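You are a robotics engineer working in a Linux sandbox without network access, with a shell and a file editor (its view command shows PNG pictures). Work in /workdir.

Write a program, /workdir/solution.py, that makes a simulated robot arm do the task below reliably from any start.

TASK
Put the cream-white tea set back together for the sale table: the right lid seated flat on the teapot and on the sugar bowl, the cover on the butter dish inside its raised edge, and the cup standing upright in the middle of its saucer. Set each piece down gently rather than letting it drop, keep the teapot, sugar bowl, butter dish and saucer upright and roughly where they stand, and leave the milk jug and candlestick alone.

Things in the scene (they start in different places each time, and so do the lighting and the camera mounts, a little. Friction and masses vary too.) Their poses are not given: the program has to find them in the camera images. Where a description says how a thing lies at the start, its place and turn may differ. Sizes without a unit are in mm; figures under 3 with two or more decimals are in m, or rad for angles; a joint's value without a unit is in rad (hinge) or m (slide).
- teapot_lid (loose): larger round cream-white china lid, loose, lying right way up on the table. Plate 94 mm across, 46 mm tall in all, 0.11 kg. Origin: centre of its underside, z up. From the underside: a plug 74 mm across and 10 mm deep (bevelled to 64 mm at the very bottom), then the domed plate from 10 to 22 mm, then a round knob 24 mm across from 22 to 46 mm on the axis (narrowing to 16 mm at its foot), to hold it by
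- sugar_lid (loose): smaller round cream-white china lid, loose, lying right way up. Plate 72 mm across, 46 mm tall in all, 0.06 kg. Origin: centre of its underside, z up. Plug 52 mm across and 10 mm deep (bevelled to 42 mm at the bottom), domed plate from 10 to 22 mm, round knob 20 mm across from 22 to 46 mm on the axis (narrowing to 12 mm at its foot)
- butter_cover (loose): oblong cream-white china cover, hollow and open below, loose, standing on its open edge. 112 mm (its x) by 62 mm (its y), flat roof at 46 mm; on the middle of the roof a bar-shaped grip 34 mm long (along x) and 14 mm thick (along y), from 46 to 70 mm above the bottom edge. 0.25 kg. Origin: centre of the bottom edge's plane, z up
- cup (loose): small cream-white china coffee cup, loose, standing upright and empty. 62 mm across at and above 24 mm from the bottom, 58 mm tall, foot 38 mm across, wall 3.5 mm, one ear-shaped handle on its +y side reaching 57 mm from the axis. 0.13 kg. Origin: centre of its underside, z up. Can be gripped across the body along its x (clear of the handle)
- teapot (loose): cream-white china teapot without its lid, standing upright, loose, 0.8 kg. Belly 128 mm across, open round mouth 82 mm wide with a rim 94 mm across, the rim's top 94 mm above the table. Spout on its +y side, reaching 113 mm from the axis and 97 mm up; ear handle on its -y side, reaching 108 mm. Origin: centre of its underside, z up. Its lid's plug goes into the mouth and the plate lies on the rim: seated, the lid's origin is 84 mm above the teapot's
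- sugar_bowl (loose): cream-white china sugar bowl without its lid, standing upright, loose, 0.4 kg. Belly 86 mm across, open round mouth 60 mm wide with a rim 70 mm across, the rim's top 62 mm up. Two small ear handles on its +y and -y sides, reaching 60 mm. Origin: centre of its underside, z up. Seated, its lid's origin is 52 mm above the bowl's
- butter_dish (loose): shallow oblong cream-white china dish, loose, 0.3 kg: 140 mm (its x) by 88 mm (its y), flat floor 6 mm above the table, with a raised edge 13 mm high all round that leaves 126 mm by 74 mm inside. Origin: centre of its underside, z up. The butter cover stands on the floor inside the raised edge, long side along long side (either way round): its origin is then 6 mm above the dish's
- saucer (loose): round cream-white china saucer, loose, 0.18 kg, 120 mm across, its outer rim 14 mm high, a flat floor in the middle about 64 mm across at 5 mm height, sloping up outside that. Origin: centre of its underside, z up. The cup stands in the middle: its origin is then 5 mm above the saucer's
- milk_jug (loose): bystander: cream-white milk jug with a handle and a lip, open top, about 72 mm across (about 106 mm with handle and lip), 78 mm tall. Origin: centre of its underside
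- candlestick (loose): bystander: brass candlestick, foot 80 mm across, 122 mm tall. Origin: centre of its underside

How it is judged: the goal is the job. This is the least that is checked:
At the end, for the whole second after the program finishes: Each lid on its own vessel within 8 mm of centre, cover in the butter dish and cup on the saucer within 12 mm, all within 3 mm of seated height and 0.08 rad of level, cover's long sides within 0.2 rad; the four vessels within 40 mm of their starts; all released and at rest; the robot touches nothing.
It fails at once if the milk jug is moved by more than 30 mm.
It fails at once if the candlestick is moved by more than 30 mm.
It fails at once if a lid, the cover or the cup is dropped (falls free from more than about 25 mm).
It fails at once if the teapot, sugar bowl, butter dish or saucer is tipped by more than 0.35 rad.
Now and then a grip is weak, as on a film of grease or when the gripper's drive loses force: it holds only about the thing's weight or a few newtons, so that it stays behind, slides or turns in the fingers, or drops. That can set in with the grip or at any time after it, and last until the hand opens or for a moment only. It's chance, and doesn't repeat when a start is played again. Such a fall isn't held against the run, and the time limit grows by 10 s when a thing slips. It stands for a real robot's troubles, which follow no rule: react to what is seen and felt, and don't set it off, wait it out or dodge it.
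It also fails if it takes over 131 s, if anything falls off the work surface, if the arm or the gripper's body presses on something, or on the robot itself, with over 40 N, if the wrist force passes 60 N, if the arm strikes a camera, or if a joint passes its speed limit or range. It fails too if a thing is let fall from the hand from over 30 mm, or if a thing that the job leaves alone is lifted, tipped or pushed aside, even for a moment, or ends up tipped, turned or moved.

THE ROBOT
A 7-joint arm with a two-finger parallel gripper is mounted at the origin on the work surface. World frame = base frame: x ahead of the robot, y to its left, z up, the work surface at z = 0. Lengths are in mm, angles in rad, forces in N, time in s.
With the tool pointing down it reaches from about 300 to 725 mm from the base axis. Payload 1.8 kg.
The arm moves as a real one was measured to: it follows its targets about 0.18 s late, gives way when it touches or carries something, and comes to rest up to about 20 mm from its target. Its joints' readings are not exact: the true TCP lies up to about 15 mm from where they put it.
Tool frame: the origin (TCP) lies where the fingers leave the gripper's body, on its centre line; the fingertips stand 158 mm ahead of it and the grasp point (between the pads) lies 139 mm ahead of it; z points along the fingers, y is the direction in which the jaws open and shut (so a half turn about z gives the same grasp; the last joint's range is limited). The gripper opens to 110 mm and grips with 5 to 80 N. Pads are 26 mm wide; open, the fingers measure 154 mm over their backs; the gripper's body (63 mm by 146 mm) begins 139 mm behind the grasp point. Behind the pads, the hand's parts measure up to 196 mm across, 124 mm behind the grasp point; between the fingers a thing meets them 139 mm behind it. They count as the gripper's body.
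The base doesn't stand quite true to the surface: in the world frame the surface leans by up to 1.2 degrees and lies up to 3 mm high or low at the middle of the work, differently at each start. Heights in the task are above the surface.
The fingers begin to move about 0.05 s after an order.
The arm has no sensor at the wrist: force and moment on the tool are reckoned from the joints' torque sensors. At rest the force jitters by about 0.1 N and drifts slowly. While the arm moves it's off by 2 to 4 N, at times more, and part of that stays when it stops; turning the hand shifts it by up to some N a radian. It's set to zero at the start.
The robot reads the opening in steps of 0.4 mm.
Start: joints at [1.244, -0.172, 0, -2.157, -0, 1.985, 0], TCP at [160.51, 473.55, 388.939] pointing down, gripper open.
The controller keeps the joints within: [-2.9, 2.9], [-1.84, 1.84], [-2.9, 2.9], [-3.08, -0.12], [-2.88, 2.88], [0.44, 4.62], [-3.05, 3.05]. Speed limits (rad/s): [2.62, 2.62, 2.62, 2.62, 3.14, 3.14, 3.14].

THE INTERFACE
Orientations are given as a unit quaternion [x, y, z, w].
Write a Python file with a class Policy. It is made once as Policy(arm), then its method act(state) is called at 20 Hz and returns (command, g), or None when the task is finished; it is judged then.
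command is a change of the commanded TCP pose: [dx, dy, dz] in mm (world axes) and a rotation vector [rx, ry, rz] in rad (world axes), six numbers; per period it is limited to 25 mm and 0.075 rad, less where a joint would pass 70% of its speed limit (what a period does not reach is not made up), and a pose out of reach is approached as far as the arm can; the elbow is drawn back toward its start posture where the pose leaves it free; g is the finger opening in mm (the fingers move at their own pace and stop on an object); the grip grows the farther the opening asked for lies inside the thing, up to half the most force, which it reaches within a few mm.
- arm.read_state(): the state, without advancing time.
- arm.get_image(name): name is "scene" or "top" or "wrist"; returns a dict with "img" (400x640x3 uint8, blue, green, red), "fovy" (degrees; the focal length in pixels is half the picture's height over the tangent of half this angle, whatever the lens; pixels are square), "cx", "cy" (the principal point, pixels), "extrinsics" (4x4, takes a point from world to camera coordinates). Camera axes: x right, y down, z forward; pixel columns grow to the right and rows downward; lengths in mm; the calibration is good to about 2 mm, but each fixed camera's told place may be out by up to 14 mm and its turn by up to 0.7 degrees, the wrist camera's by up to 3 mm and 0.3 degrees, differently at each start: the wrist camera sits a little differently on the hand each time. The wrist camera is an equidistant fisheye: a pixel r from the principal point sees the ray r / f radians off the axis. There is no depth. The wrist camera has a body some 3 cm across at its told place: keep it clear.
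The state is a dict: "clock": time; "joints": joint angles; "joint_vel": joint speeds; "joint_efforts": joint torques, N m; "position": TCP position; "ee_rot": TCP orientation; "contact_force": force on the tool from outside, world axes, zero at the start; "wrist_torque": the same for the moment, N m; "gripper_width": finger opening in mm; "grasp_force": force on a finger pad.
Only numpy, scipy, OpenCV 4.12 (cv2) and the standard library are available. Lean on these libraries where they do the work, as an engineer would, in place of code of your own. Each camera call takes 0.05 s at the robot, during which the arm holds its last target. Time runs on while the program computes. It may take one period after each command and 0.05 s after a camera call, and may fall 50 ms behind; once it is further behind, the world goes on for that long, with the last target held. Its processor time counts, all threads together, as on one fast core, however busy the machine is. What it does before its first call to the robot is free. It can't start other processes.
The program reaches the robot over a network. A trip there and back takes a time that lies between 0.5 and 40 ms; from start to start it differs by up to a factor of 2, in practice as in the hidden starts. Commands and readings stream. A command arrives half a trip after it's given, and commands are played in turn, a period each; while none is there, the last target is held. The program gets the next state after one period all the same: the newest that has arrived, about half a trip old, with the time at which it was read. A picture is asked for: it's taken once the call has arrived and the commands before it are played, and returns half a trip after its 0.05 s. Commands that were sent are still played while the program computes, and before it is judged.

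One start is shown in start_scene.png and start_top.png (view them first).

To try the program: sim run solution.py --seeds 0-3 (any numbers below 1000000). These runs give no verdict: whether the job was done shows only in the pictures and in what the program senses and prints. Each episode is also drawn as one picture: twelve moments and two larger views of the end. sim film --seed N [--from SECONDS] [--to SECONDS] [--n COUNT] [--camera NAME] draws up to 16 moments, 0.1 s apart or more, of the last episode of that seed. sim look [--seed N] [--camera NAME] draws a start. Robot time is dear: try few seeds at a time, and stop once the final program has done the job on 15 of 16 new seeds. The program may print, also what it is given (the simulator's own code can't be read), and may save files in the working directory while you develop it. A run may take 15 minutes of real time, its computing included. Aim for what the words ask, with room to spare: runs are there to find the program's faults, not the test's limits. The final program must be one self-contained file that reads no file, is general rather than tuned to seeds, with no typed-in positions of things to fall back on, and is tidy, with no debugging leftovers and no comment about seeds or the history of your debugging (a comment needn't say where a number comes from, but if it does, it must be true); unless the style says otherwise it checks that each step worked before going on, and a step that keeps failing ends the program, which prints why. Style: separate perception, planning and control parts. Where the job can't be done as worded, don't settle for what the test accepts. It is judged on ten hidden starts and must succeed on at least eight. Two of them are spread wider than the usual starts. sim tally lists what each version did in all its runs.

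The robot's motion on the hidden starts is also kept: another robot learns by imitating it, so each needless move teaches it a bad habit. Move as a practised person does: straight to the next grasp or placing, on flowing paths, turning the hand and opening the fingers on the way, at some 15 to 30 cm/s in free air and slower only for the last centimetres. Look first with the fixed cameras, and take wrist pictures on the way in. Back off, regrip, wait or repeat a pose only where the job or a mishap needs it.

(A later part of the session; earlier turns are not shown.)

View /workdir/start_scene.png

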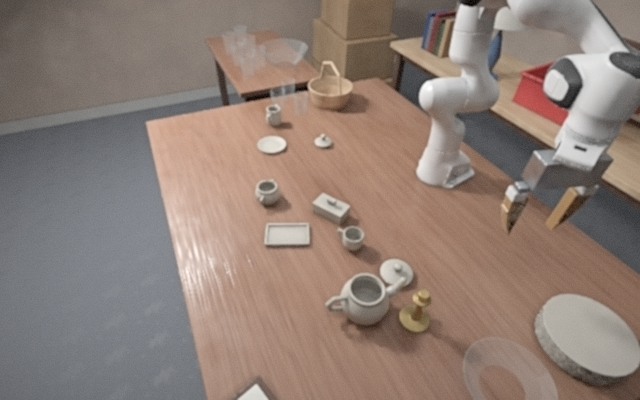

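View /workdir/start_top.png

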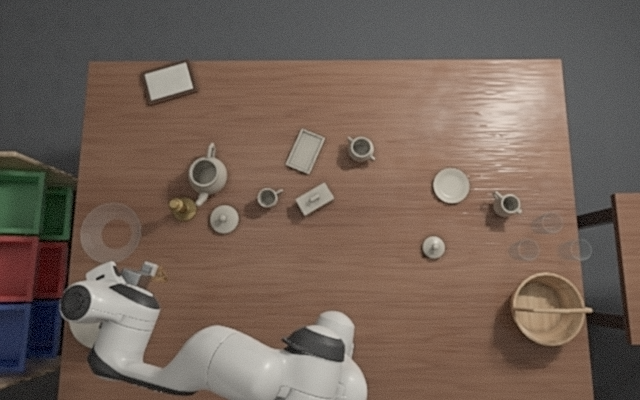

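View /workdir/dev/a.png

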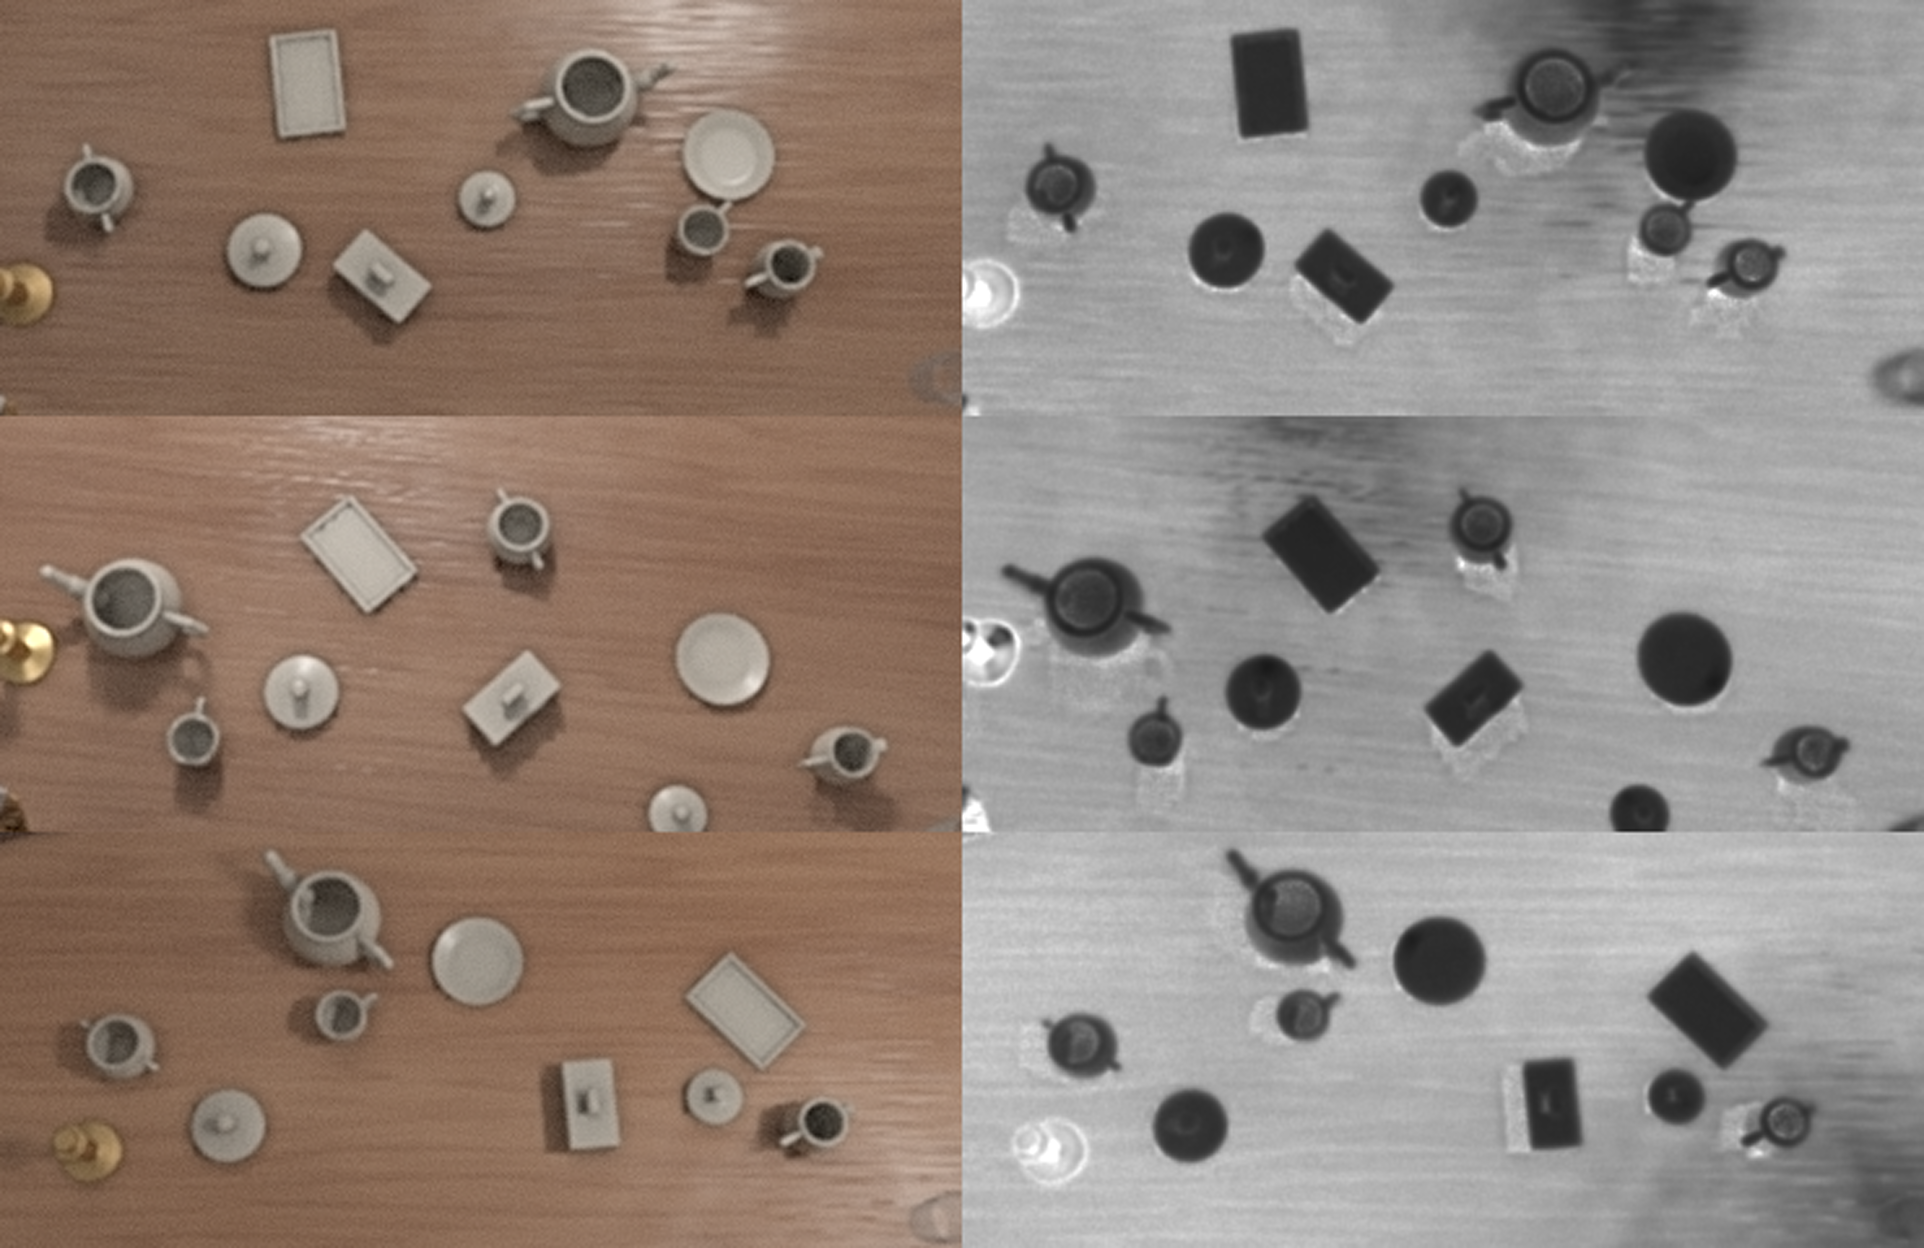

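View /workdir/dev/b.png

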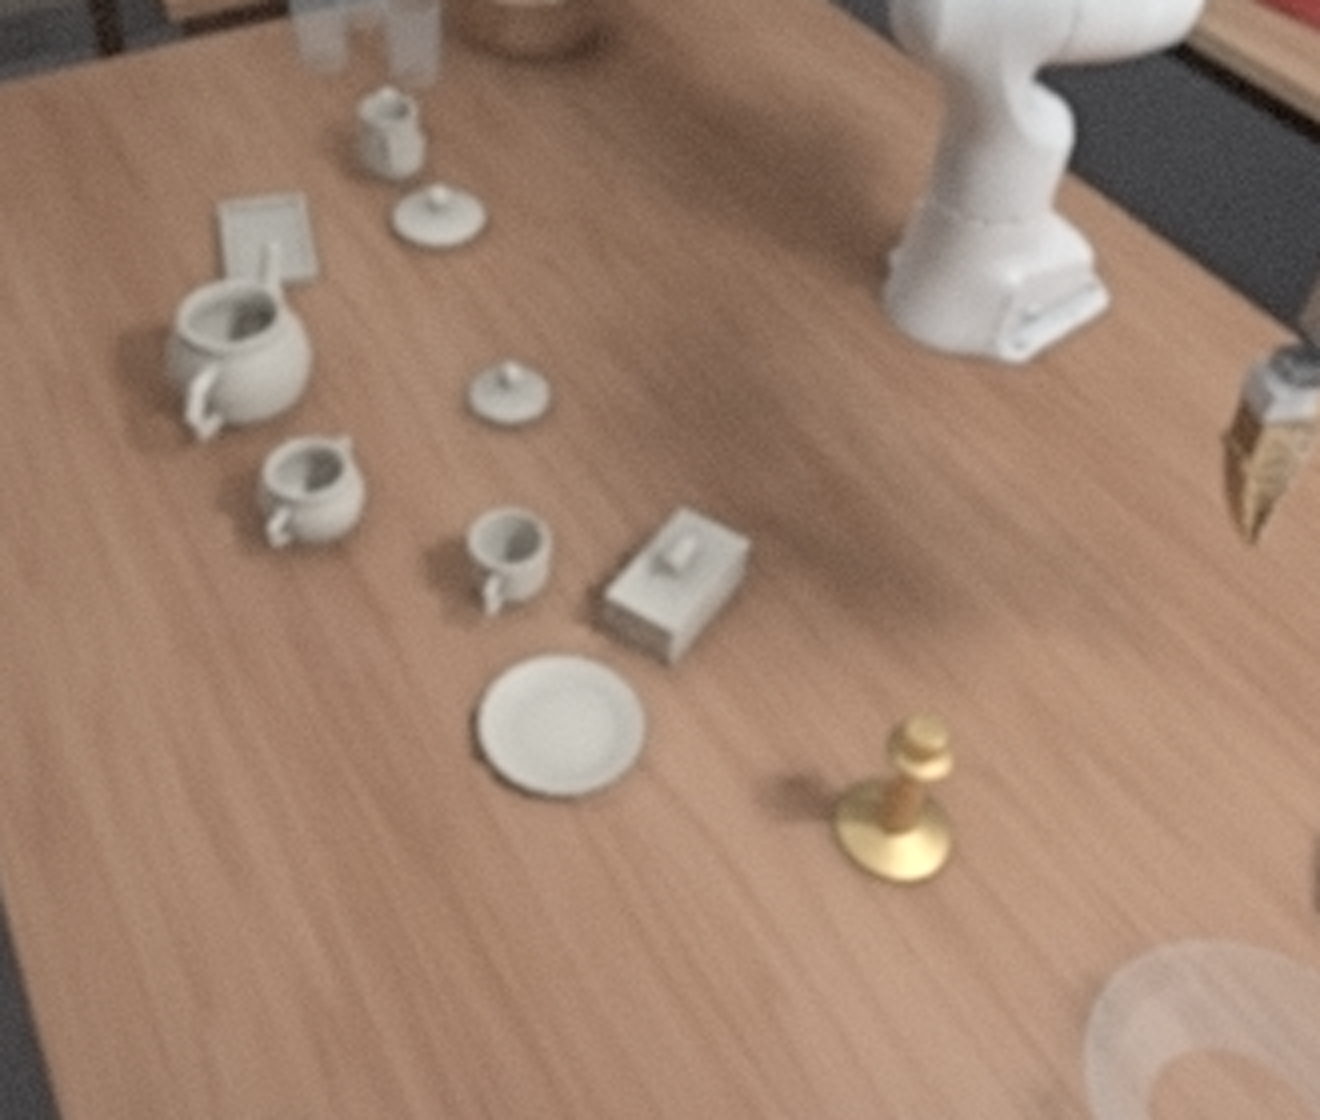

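```bash
cd /workdir/dev; python3 - <<'E'
import pickle,cv2,numpy as np
D=[pickle.load(open(f'data/s{i:02d}.pkl','rb')) for i in range(24)]
rows=[]
for i in (14,22,10,21):
    im=D[i]['top']['img'][70:270,130:560]
    f=cv2.GaussianBlur(im.astype(np.float32),(0,0),0.6)
    s=(f[...,2]-f[...,1])/(f[...,2]+f[...,1]+10)
    s=np.clip(s*1400+20,0,255).astype(np.uint8)
    l=(f/255)**2.2
    t=np.clip((f[...,2]-f[...,1]-0.4*(f[...,1]-f[...,0]))*6+40,0,255).astype(np.uint8)
    rows.append(np.hstack([im,cv2.cvtColor(s,cv2.COLOR_GRAY2BGR),cv2.cvtColor(t,cv2.COLOR_GRAY2BGR)]))
cv2.imwrite('a.png',cv2.resize(np.vstack(rows),None,fx=1.5,fy=1.5,interpolation=cv2.INTER_CUBIC))
im=D[14]['top']['img']
for n,(x,y) in dict(saucer=(430,170),pot=(377,145),glare=(410,95),wood=(300,250),side=(377,163),brass=(160,222)).items(): print(n,im[y-1:y+2,x-1:x+2].mean((0,1)))
E
```

View /workdir/dev/a.png

```text
saucer [166.33333333 176.66666667 183.55555556]
pot [64.22222222 71.88888889 76.66666667]
glare [164.         175.88888889 194.        ]
wood [ 79.          96.88888889 124.88888889]
side [ 79.22222222  90.22222222 101.44444444]
brass [ 64.         100.11111111 129.66666667]
```

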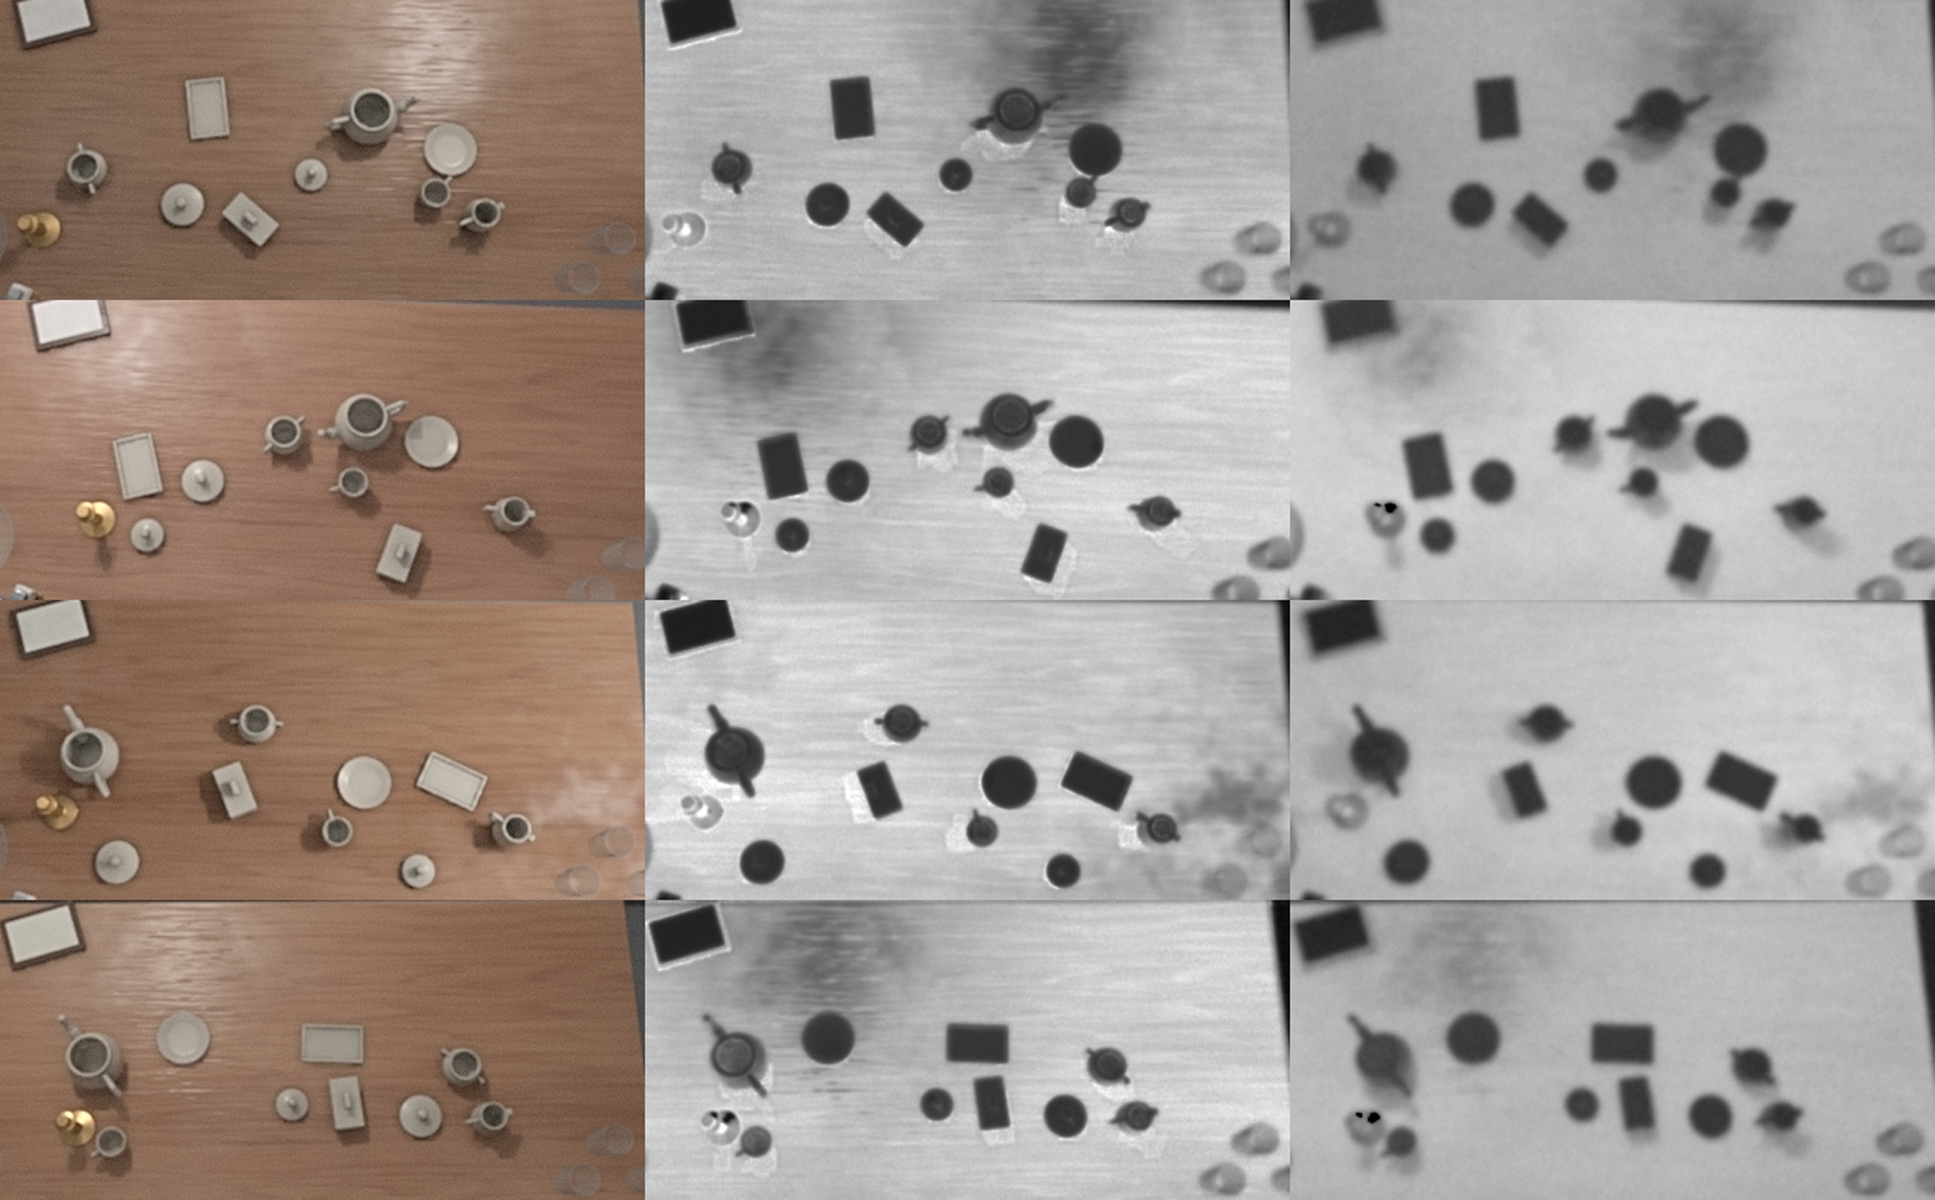

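```bash
cd /workdir/dev; cat > quick.py <<'E'
import numpy as np, cv2
SH=dict(teapot_lid=(47,12),sugar_lid=(36,12),cup=(32,45),teapot=(64,45),sugar_bowl=(43,30),saucer=(60,13),butter_dish=((70,44),13),butter_cover=((57,33),35))
def detect(d):
    f=d['img'].astype(np.float32); r=f[...,2]-f[...,1]-0.4*(f[...,1]-f[...,0])
    r=cv2.GaussianBlur(r,(0,0),0.7)
    bg=cv2.blur(cv2.morphologyEx(r,cv2.MORPH_CLOSE,np.ones((55,55))),(15,15))
    c=np.clip((bg-r)/np.maximum(bg-2,6),0,1); c=np.clip((c-0.35)/0.4,0,1)
    fo=200/np.tan(np.radians(d['fovy']/2));K=np.array([[fo,0,d['cx']],[0,fo,d['cy']],[0,0,1]]);P=K@d['extrinsics'][:3]
    out={}
    for n,(s,h) in SH.items():
        H=P@np.array([[3,0,150],[0,3,-600],[0,0,h],[0,0,1.]])
        m=cv2.warpPerspective(c,H,(220,400),flags=cv2.WARP_INVERSE_MAP|cv2.INTER_LINEAR)
        X,Y=np.meshgrid(np.arange(-32,33)*3.,np.arange(-32,33)*3.);best=(-9,)
        for a in (np.arange(0,np.pi,np.pi/24) if isinstance(s,tuple) else [0]):
            sd=np.maximum(abs(X*np.cos(a)+Y*np.sin(a))-s[0],abs(-X*np.sin(a)+Y*np.cos(a))-s[1]) if isinstance(s,tuple) else np.hypot(X,Y)-s
            i=(sd<0)&(sd>-8);o=(sd>0)&(sd<8);k=(i/i.sum()-o/o.sum()).astype(np.float32)
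            q=cv2.filter2D(m,-1,k);_,v,_,l=cv2.minMaxLoc(q)
            if v>best[0]:best=(v,150+3*l[0],-600+3*l[1],a)
        out[n]=best
    return out
if __name__=='__main__':
    import pickle
    for i in range(24): print(i,{k[:9]:tuple(np.round(v,2).tolist()[:3]) for k,v in detect(pickle.load(open(f'data/s{i:02d}.pkl','rb'))['top']).items()})
E
python3 quick.py
```

```text
0 {'teapot_li': (0.68, 405.0, -348.0), 'sugar_lid': (0.67, 468.0, -69.0), 'cup': (0.62, 570.0, 126.0), 'teapot': (0.52, 678.0, -195.0), 'sugar_bow': (0.53, 681.0, -18.0), 'saucer': (0.67, 600.0, 267.0), 'butter_di': (0.64, 576.0, -396.0), 'butter_co': (0.64, 459.0, 201.0)}
1 {'teapot_li': (0.63, 486.0, 216.0), 'sugar_lid': (0.7, 396.0, -96.0), 'cup': (0.63, 468.0, 15.0), 'teapot': (0.51, 627.0, 96.0), 'sugar_bow': (0.55, 498.0, 339.0), 'saucer': (0.67, 576.0, -279.0), 'butter_di': (0.66, 681.0, -120.0), 'butter_co': (0.61, 498.0, -174.0)}
2 {'teapot_li': (0.58, 549.0, -249.0), 'sugar_lid': (0.66, 414.0, 243.0), 'cup': (0.63, 441.0, -126.0), 'teapot': (0.47, 588.0, -72.0), 'sugar_bow': (0.47, 504.0, 423.0), 'saucer': (0.62, 621.0, 75.0), 'butter_di': (0.61, 570.0, -441.0), 'butter_co': (0.6, 465.0, 99.0)}
3 {'teapot_li': (0.6, 498.0, -81.0), 'sugar_lid': (0.65, 402.0, 147.0), 'cup': (0.6, 342.0, -306.0), 'teapot': (0.55, 609.0, 72.0), 'sugar_bow': (0.49, 543.0, 399.0), 'saucer': (0.62, 618.0, 72.0), 'butter_di': (0.58, 516.0, -408.0), 'butter_co': (0.53, 444.0, 312.0)}
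4 {'teapot_li': (0.69, 522.0, 24.0), 'sugar_lid': (0.71, 477.0, 309.0), 'cup': (0.61, 522.0, -117.0), 'teapot': (0.43, 672.0, 108.0), 'sugar_bow': (0.55, 498.0, 441.0), 'saucer': (0.69, 681.0, -174.0), 'butter_di': (0.67, 549.0, -429.0), 'butter_co': (0.74, 369.0, -336.0)}
5 {'teapot_li': (0.68, 438.0, -264.0), 'sugar_lid': (0.65, 447.0, 336.0), 'cup': (0.6, 429.0, 189.0), 'teapot': (0.52, 543.0, 423.0), 'sugar_bow': (0.52, 678.0, -39.0), 'saucer': (0.68, 552.0, 432.0), 'butter_di': (0.64, 585.0, 90.0), 'butter_co': (0.62, 432.0, -132.0)}
6 {'teapot_li': (0.68, 549.0, 3.0), 'sugar_lid': (0.69, 510.0, 300.0), 'cup': (0.58, 513.0, -159.0), 'teapot': (0.48, 534.0, 438.0), 'sugar_bow': (0.54, 663.0, -132.0), 'saucer': (0.69, 654.0, 189.0), 'butter_di': (0.65, 603.0, -381.0), 'butter_co': (0.63, 432.0, -345.0)}
7 {'teapot_li': (0.63, 423.0, 195.0), 'sugar_lid': (0.67, 309.0, -300.0), 'cup': (0.59, 345.0, 318.0), 'teapot': (0.44, 510.0, 423.0), 'sugar_bow': (0.56, 150.0, 597.0), 'saucer': (0.68, 519.0, -348.0), 'butter_di': (0.61, 618.0, 141.0), 'butter_co': (0.59, 435.0, -78.0)}
8 {'teapot_li': (0.64, 474.0, 69.0), 'sugar_lid': (0.67, 486.0, -195.0), 'cup': (0.54, 471.0, 234.0), 'teapot': (0.5, 633.0, 162.0), 'sugar_bow': (0.54, 648.0, -126.0), 'saucer': (0.69, 642.0, 165.0), 'butter_di': (0.62, 585.0, -429.0), 'butter_co': (0.57, 363.0, -396.0)}
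9 {'teapot_li': (0.67, 366.0, 339.0), 'sugar_lid': (0.67, 549.0, 132.0), 'cup': (0.59, 498.0, -117.0), 'teapot': (0.43, 726.0, 84.0), 'sugar_bow': (0.54, 585.0, 0.0), 'saucer': (0.7, 489.0, 255.0), 'butter_di': (0.66, 612.0, -291.0), 'butter_co': (0.62, 327.0, -303.0)}
10 {'teapot_li': (0.67, 342.0, 378.0), 'sugar_lid': (0.66, 324.0, -288.0), 'cup': (0.62, 408.0, -108.0), 'teapot': (0.48, 519.0, -171.0), 'sugar_bow': (0.53, 660.0, 72.0), 'saucer': (0.67, 525.0, -174.0), 'butter_di': (0.63, 531.0, -375.0), 'butter_co': (0.63, 501.0, 120.0)}
11 {'teapot_li': (0.67, 516.0, -6.0), 'sugar_lid': (0.66, 462.0, 345.0), 'cup': (0.62, 360.0, -213.0), 'teapot': (0.45, 642.0, -153.0), 'sugar_bow': (0.51, 555.0, 432.0), 'saucer': (0.69, 603.0, -354.0), 'butter_di': (0.66, 681.0, 33.0), 'butter_co': (0.63, 486.0, 114.0)}
12 {'teapot_li': (0.66, 441.0, -102.0), 'sugar_lid': (0.69, 537.0, 90.0), 'cup': (0.62, 384.0, 174.0), 'teapot': (0.44, 486.0, -414.0), 'sugar_bow': (0.54, 633.0, 33.0), 'saucer': (0.69, 495.0, -423.0), 'butter_di': (0.63, 657.0, -114.0), 'butter_co': (0.6, 309.0, -384.0)}
13 {'teapot_li': (0.66, 489.0, 141.0), 'sugar_lid': (0.67, 435.0, -282.0), 'cup': (0.57, 396.0, 291.0), 'teapot': (0.46, 666.0, 111.0), 'sugar_bow': (0.51, 621.0, -102.0), 'saucer': (0.69, 600.0, -354.0), 'butter_di': (0.68, 534.0, 456.0), 'butter_co': (0.57, 501.0, -159.0)}
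14 {'teapot_li': (0.64, 444.0, 237.0), 'sugar_lid': (0.66, 522.0, -51.0), 'cup': (0.56, 483.0, -327.0), 'teapot': (0.43, 582.0, -363.0), 'sugar_bow': (0.5, 519.0, 456.0), 'saucer': (0.62, 594.0, -372.0), 'butter_di': (0.66, 672.0, 192.0), 'butter_co': (0.61, 411.0, 84.0)}
15 {'teapot_li': (0.68, 405.0, 198.0), 'sugar_lid': (0.68, 480.0, 12.0), 'cup': (0.61, 303.0, 306.0), 'teapot': (0.42, 705.0, -87.0), 'sugar_bow': (0.49, 606.0, 156.0), 'saucer': (0.69, 660.0, -234.0), 'butter_di': (0.64, 558.0, 339.0), 'butter_co': (0.63, 516.0, -237.0)}
16 {'teapot_li': (0.58, 465.0, -330.0), 'sugar_lid': (0.68, 444.0, 141.0), 'cup': (0.61, 471.0, -180.0), 'teapot': (0.47, 498.0, 417.0), 'sugar_bow': (0.53, 576.0, -390.0), 'saucer': (0.69, 675.0, -114.0), 'butter_di': (0.63, 543.0, 15.0), 'butter_co': (0.58, 363.0, 309.0)}
17 {'teapot_li': (0.67, 366.0, 315.0), 'sugar_lid': (0.69, 381.0, -231.0), 'cup': (0.6, 459.0, -51.0), 'teapot': (0.5, 510.0, -420.0), 'sugar_bow': (0.49, 573.0, 369.0), 'saucer': (0.65, 495.0, -165.0), 'butter_di': (0.66, 633.0, 117.0), 'butter_co': (0.68, 450.0, 114.0)}
18 {'teapot_li': (0.69, 387.0, 258.0), 'sugar_lid': (0.7, 513.0, -315.0), 'cup': (0.55, 531.0, -24.0), 'teapot': (0.48, 636.0, -135.0), 'sugar_bow': (0.58, 150.0, 597.0), 'saucer': (0.69, 645.0, -138.0), 'butter_di': (0.66, 492.0, 363.0), 'butter_co': (0.63, 567.0, 195.0)}
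19 {'teapot_li': (0.67, 435.0, 285.0), 'sugar_lid': (0.69, 474.0, -345.0), 'cup': (0.59, 573.0, 141.0), 'teapot': (0.45, 705.0, 156.0), 'sugar_bow': (0.52, 534.0, 429.0), 'saucer': (0.69, 657.0, -39.0), 'butter_di': (0.69, 591.0, -390.0), 'butter_co': (0.67, 459.0, -180.0)}
20 {'teapot_li': (0.7, 363.0, 279.0), 'sugar_lid': (0.65, 357.0, -330.0), 'cup': (0.56, 441.0, -195.0), 'teapot': (0.42, 588.0, 63.0), 'sugar_bow': (0.54, 675.0, -90.0), 'saucer': (0.68, 597.0, 63.0), 'butter_di': (0.65, 579.0, 324.0), 'butter_co': (0.6, 435.0, 144.0)}
21 {'teapot_li': (0.65, 468.0, -309.0), 'sugar_lid': (0.67, 501.0, -15.0), 'cup': (0.59, 417.0, 384.0), 'teapot': (0.4, 651.0, 225.0), 'sugar_bow': (0.52, 579.0, -405.0), 'saucer': (0.67, 660.0, 231.0), 'butter_di': (0.61, 642.0, -114.0), 'butter_co': (0.64, 498.0, -138.0)}
22 {'teapot_li': (0.65, 516.0, 198.0), 'sugar_lid': (0.66, 387.0, 312.0), 'cup': (0.58, 519.0, -138.0), 'teapot': (0.48, 618.0, -309.0), 'sugar_bow': (0.49, 624.0, 18.0), 'saucer': (0.63, 627.0, -318.0), 'butter_di': (0.66, 543.0, 348.0), 'butter_co': (0.59, 366.0, -246.0)}
23 {'teapot_li': (0.64, 519.0, -177.0), 'sugar_lid': (0.64, 393.0, -357.0), 'cup': (0.56, 564.0, 198.0), 'teapot': (0.48, 519.0, 396.0), 'sugar_bow': (0.5, 540.0, -363.0), 'saucer': (0.67, 585.0, 0.0), 'butter_di': (0.65, 699.0, 93.0), 'butter_co': (0.58, 447.0, 132.0)}
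```

```bash
cd /workdir/dev; cat quick.py | sed '/__main__/,$d' > fly.py; cat >> fly.py <<'E'
import pickle
from scipy.spatial.transform import Rotation as R
def rot(y): return R.from_euler('z',y)*R.from_euler('x',np.pi)
class Policy:
    def __init__(s,arm): s.arm=arm; s.g=s.run(); s.log=[]; s.im=[]
    def act(s,st):
        s.st=st
        try: c=next(s.g)
        except StopIteration:
            pickle.dump((s.log,s.im,s.det),open('/workdir/dev/fly.pkl','wb')); return None
        s.log.append((st,s.p.copy(),s.y,c[1])); return c
    def go(s,p,y,g,n,pics=0):
        p0,y0=s.p.copy(),s.y
        for k in range(1,n+1):
            u=k/n;u=u**3*(10-15*u+6*u*u);q=p0+(p-p0)*u;yy=y0+(y-y0)*u
            d=np.r_[q-s.p,0,0,yy-s.y];s.p,s.y=q,yy
            if pics and k%pics==0: s.pic()
            yield d,g
    def pic(s):
        t0=s.st['clock'];d=s.arm.get_image('wrist');d['t0']=t0;d['st']=s.arm.read_state();s.im.append(d)
    def run(s):
        s.det=detect(s.arm.get_image('top'));s.p=np.array([160.51,473.55,388.939]);s.y=1.244
        for n,h in (('sugar_bowl',62),('teapot_lid',46),('teapot',94),('butter_dish',13),('saucer',14),('butter_cover',70),('sugar_lid',46),('cup',58)):
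            _,x,y,a=s.det[n];yaw=np.arctan2(y,x);g=90 if n=='cup' else 45
            yield from s.go(np.array([x,y,158+140]),yaw,g,28,7)
            yield from s.go(s.p,yaw,g,10);s.pic()
            yield from s.go(np.array([x,y,158+h+30]),yaw,g,14)
            yield from s.go(s.p,yaw,g,10);s.pic()
            yield from s.go(np.array([x,y,158+140]),yaw,g,12)
        yield from s.go(s.p,yaw,0,25);s.pic()
E
cd ..; sim run dev/fly.py --seeds 1; cd dev; python3 - <<'E'
import pickle,cv2,numpy as np
from scipy.spatial.transform import Rotation as R
np.set_printoptions(precision=2,suppress=True,linewidth=200)
log,im,det=pickle.load(open('fly.pkl','rb'))
for st,p,y,g in log[:170:2]:
    e=(R.from_quat(st['ee_rot'])*(R.from_euler('z',y)*R.from_euler('x',np.pi)).inv()).as_rotvec()
    print(round(st['clock'],3),p,st['position']-p,np.degrees(e),st['contact_force'],st['gripper_width'])
sel=[im[i] for i in range(len(im)) if i%6==5]+[im[-1]]
cv2.imwrite('a.png',np.vstack([np.hstack([sel[r*3+c]['img'] for c in range(3)]) for r in range(3)]))
try:
    import matplotlib; print('mpl')
except Exception as e: print(e)
E
```

View /workdir/dev/a.png

```text
seed 1: ran (35.59 s, 0.2 s of it while the program computed)
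  peaks (forces smoothed over 0.04 s; joint_speed as a share of its limit): {'wrist_N': 2.59, 'joint_speed': 0.22}
seed 1 drawn, picture: /workdir/pics/film_25_1.png
1 run
0.0 [160.66 473.49 388.9 ] [ 0.07  0.7  -4.51] [-0.47  0.16  0.02] [0. 0. 0.] 110.376
0.358 [164.02 472.15 387.99] [-3.29  2.04 -3.6 ] [-0.47  0.16  0.39] [-0.02  0.09 -0.  ] 105.84
0.458 [174.95 467.79 385.05] [-14.21   6.39  -0.66] [-0.47  0.17  1.58] [-0.22  0.11  0.04] 71.82000000000001
0.558 [195.45 459.62 379.53] [-33.78  14.25   4.85] [-0.46  0.19  3.72] [-1.12 -0.1   0.2 ] 48.384
0.725 [225.5  447.64 371.43] [-51.69  21.08  10.96] [-0.62  0.43  5.53] [-1.23  0.51 -1.13] 44.982
0.825 [263.5  432.49 361.19] [-76.96  30.87  18.49] [-0.69  0.65  8.12] [-1.64  3.18 -0.06] 44.982
0.925 [306.73 415.25 349.54] [-98.29  39.7   24.98] [-0.53  0.72 10.28] [-2.91  3.12  0.31] 44.982
1.092 [351.78 397.3  337.4 ] [-83.11  33.05  22.19] [-0.22  0.62  8.35] [0.64 0.24 0.39] 44.982
1.192 [395.01 380.06 325.75] [-91.3   32.82  22.66] [-0.21  0.72  9.69] [-0.58  0.63  0.91] 44.982
1.292 [433.01 364.91 315.51] [-98.37  31.88  22.15] [-0.22  0.62 10.1 ] [-2.56  0.91  1.3 ] 44.982
1.392 [463.06 352.93 307.41] [-93.28  26.67  20.37] [-0.36  0.29  9.28] [-2.15 -0.05  1.38] 44.982
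1.558 [483.56 344.76 301.89] [-54.45   7.1   10.64] [-0.66  0.06  5.23] [ 1.23 -0.47  0.35] 44.982
1.658 [494.49 340.4  298.95] [-42.07   1.88   5.81] [-0.89  0.18  3.94] [-1.78 -0.88 -0.91] 44.982
1.758 [497.85 339.06 298.04] [-27.8   -1.91   0.75] [-0.97  0.28  2.35] [-2.89 -1.09 -0.11] 44.982
1.925 [498. 339. 298.] [-7.86 -6.49 -5.81] [-1.11  0.21  0.46] [-1.17 -0.47  1.15] 44.982
2.025 [498. 339. 298.] [-2.87 -6.96 -7.67] [-1.2   0.15  0.1 ] [-1.58  0.38  1.08] 44.982
2.125 [498. 339. 298.] [-1.85 -5.91 -7.95] [-1.19  0.1   0.13] [-2.6  -0.64 -0.02] 44.982
2.225 [498. 339. 298.] [-2.3  -4.27 -7.49] [-1.08  0.1   0.28] [-2.71 -0.16 -0.4 ] 44.982
2.325 [498. 339. 298.] [-2.65 -3.08 -7.23] [-0.96  0.13  0.38] [-3.43  0.24 -0.61] 44.982
2.425 [498.   339.   297.84] [-2.72 -2.68 -7.09] [-0.87  0.18  0.41] [-2.98  0.79 -0.69] 44.982
2.592 [498.   339.   294.66] [-2.51 -2.86 -4.13] [-0.76  0.28  0.38] [-3.21  0.92 -1.08] 44.982
2.692 [498.   339.   286.17] [-2.42 -2.99  4.24] [-0.71  0.32  0.36] [-3.21  0.85 -1.04] 44.982
2.792 [498. 339. 274.] [-2.53 -2.88 16.02] [-0.67  0.4   0.37] [-3.61  1.42 -1.07] 44.982
2.892 [498.   339.   261.83] [-2.24 -2.51 25.73] [-0.67  0.48  0.38] [-4.18  0.56  0.6 ] 44.982
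2.992 [498.   339.   253.34] [-1.01 -1.7  27.26] [-0.64  0.36  0.39] [-3.26 -0.17  1.06] 44.982
3.092 [498.   339.   250.16] [-0.15 -1.28 18.73] [-0.72  0.28  0.4 ] [-3.61  0.72 -0.22] 44.982
3.192 [498. 339. 250.] [ 0.12 -1.21  6.07] [-0.91  0.37  0.42] [-2.81 -0.46 -0.41] 44.982
3.292 [498. 339. 250.] [ 0.28 -1.14 -3.38] [-1.1   0.55  0.43] [-2.65 -0.38 -0.42] 44.982
3.392 [498. 339. 250.] [ 0.47 -0.93 -7.47] [-1.16  0.68  0.44] [-3.67  0.42  0.14] 44.982
3.492 [498. 339. 250.] [ 0.54 -0.8  -7.87] [-1.09  0.71  0.44] [-3.11  0.69  0.64] 44.982
3.592 [498. 339. 250.] [ 0.66 -0.73 -7.93] [-1.    0.73  0.43] [-2.49  1.27  0.1 ] 44.982
3.692 [498.   339.   250.24] [ 0.66 -0.68 -8.28] [-0.92  0.78  0.42] [-2.71  0.91 -0.22] 44.982
3.858 [498.   339.   254.97] [  0.61  -0.54 -13.17] [-0.82  0.85  0.41] [-2.91  1.66 -0.93] 44.982
3.958 [498.   339.   266.64] [  0.57  -0.49 -24.91] [-0.78  0.88  0.41] [-2.9   1.62 -0.48] 44.982
4.058 [498.   339.   281.36] [  0.59  -0.28 -38.98] [-0.69  0.86  0.42] [-3.36  1.4  -1.82] 44.982
4.158 [498.   339.   293.03] [  1.64   0.76 -46.08] [-0.34  0.53  0.43] [-2.98  0.68 -2.06] 44.982
4.258 [498.   339.   297.76] [  3.04   2.21 -40.64] [0.1  0.17 0.45] [-2.53 -0.44 -0.83] 44.982
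4.358 [497.99 338.95 298.  ] [  3.59   3.   -27.19] [0.37 0.04 0.52] [-3.78  0.99 -2.27] 44.982
4.458 [497.88 337.72 298.  ] [  3.69   4.27 -15.02] [ 0.64 -0.15  0.69] [-2.52 -1.27  0.35] 44.982
4.558 [497.49 333.74 298.  ] [ 3.65  7.75 -8.46] [ 0.83 -0.3   1.05] [-2.61 -0.07 -0.76] 44.982
4.658 [496.76 326.27 298.  ] [ 4.46 14.55 -7.  ] [ 0.85 -0.32  1.66] [-3.35 -0.31 -0.28] 44.982
4.825 [495.69 315.32 298.  ] [ 7.24 21.94 -7.64] [ 0.75 -0.24  2.25] [-2.41  0.91  0.93] 44.982
4.925 [494.34 301.46 298.  ] [ 9.93 32.14 -8.69] [ 0.65 -0.15  3.04] [-3.11  0.09  0.29] 44.982
5.025 [492.8  285.71 298.  ] [ 12.19  41.05 -10.39] [0.46 0.09 3.69] [-1.75  1.18  0.05] 44.982
5.192 [491.2  269.29 298.  ] [ 13.3   37.   -11.95] [0.11 0.64 3.36] [-2.56  0.33  0.39] 44.982
5.292 [489.66 253.54 298.  ] [ 13.89  39.62 -11.08] [0.02 0.86 3.68] [-2.9   0.    0.01] 44.982
5.392 [488.31 239.68 298.  ] [13.57 40.96 -9.91] [-0.06  1.05  3.84] [-2.47  0.32  0.66] 44.982
5.492 [487.24 228.73 298.  ] [12.62 37.55 -9.15] [-0.18  1.3   3.59] [-3.25  0.76 -0.26] 44.982
5.658 [486.51 221.26 298.  ] [10.5  21.03 -8.22] [-0.26  1.53  2.33] [-3.99 -0.22 -0.06] 44.982
5.758 [486.12 217.28 298.  ] [ 9.21 16.02 -7.61] [-0.21  1.54  1.95] [-2.79 -0.84  1.08] 44.982
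5.858 [486.01 216.05 298.  ] [ 7.63 10.89 -7.46] [-0.16  1.54  1.55] [-3.86 -1.05  0.02] 44.982
6.025 [486. 216. 298.] [ 5.73  4.12 -7.62] [-0.11  1.56  1.  ] [-4.57 -0.13 -0.07] 44.982
6.125 [486. 216. 298.] [ 5.17  2.63 -7.65] [-0.08  1.56  0.88] [-4.02  0.47 -0.03] 44.982
6.225 [486. 216. 298.] [ 4.94  2.39 -7.7 ] [-0.07  1.55  0.84] [-4.66  0.77 -0.12] 44.982
6.325 [486. 216. 298.] [ 4.92  2.39 -7.78] [-0.07  1.54  0.82] [-4.85  0.89 -0.15] 44.982
6.425 [486. 216. 298.] [ 4.9   2.44 -7.8 ] [-0.06  1.54  0.81] [-4.98  0.9  -0.13] 44.982
6.525 [486.   216.   297.79] [ 4.89  2.48 -7.6 ] [-0.05  1.55  0.81] [-4.65  0.68 -0.17] 44.982
6.692 [486.   216.   293.55] [ 4.9   2.46 -3.39] [-0.04  1.55  0.81] [-4.55  0.94 -0.01] 44.982
6.792 [486.   216.   282.23] [4.91 2.45 7.83] [-0.03  1.54  0.81] [-4.28  0.91  0.09] 44.982
6.892 [486. 216. 266.] [ 4.73  2.36 22.71] [0.04 1.4  0.8 ] [-3.88  1.1   0.49] 44.982
6.992 [486.   216.   249.77] [ 3.63  1.79 34.13] [0.16 1.11 0.79] [-1.58  0.63  2.25] 44.982
7.092 [486.   216.   238.45] [ 1.93  0.87 35.27] [0.22 0.81 0.77] [-3.89 -0.39  1.1 ] 44.982
7.192 [486.   216.   234.21] [ 0.42  0.01 24.59] [0.15 0.69 0.76] [-3.34 -0.8   0.33] 44.982
7.292 [486. 216. 234.] [-0.58 -0.58  9.08] [-0.07  0.8   0.76] [-4.29 -0.42  0.16] 44.982
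7.392 [486. 216. 234.] [-0.82 -0.74 -2.55] [-0.31  1.05  0.77] [-3.69 -1.12 -0.48] 44.982
7.492 [486. 216. 234.] [-0.54 -0.62 -7.93] [-0.43  1.22  0.78] [-4.94  0.86 -0.32] 44.982
7.592 [486. 216. 234.] [-0.46 -0.57 -8.66] [-0.43  1.23  0.78] [-4.58  0.64  0.95] 44.982
7.692 [486. 216. 234.] [-0.28 -0.54 -8.6 ] [-0.39  1.19  0.77] [-4.35  0.47  0.32] 44.982
7.792 [486.   216.   234.33] [-0.24 -0.55 -8.93] [-0.37  1.19  0.76] [-4.16  0.36  0.77] 44.982
7.958 [486.   216.   240.62] [ -0.24  -0.53 -15.24] [-0.34  1.2   0.76] [-4.02  0.05  0.78] 44.982
8.058 [486.   216.   256.18] [ -0.25  -0.51 -30.8 ] [-0.33  1.21  0.76] [-3.99  0.17  0.89] 44.982
8.158 [486.   216.   275.82] [  0.13  -0.23 -49.15] [-0.25  1.08  0.77] [-3.34  0.52 -0.24] 44.982
8.258 [486.   216.   291.38] [  2.05   0.89 -58.15] [0.03 0.59 0.78] [-5.03 -0.26 -1.74] 44.982
8.358 [486.   216.   297.67] [  3.59   2.   -50.52] [0.22 0.46 0.81] [-4.58 -1.59 -1.12] 44.982
8.458 [486.06 215.95 298.  ] [  4.55   2.88 -32.15] [0.45 0.34 0.85] [-4.16  0.31  0.23] 44.982
8.558 [487.47 214.75 298.  ] [  3.23   4.23 -15.75] [ 0.75 -0.02  1.  ] [-3.88  0.19  1.6 ] 44.982
8.658 [492.03 210.87 298.  ] [-2.14  7.56 -7.04] [ 0.96 -0.33  1.48] [-4.28  0.13  0.65] 44.982
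8.758 [500.6  203.58 298.  ] [-10.66  13.9   -5.09] [ 0.99 -0.41  2.3 ] [-3.79  0.81 -0.28] 44.982
8.925 [513.15 192.89 298.  ] [-20.81  18.79  -6.17] [ 0.92 -0.31  2.99] [-4.32  0.31  0.36] 44.982
9.025 [529.03 179.38 298.  ] [-33.79  27.23  -6.66] [ 0.89 -0.31  4.09] [-4.7  -0.57 -1.4 ] 44.982
9.125 [547.09 164.01 298.  ] [-44.7   35.09  -6.2 ] [ 0.9  -0.49  5.02] [-5.84 -0.42  0.73] 44.982
9.292 [565.91 147.99 298.  ] [-40.99  29.52  -4.46] [ 0.74 -0.81  4.15] [-4.28  2.69  0.72] 44.982
9.392 [583.97 132.62 298.  ] [-44.69  31.24  -4.47] [ 0.53 -0.93  4.35] [-4.9  -0.12 -0.9 ] 44.982
9.492 [599.85 119.11 298.  ] [-46.96  32.55  -4.86] [ 0.27 -0.94  4.53] [-4.05  0.54 -0.5 ] 44.982
9.592 [612.4  108.42 298.  ] [-44.    29.6   -4.68] [-0.04 -0.99  4.23] [-4.75  1.87  0.4 ] 44.982
No module named 'matplotlib'
```

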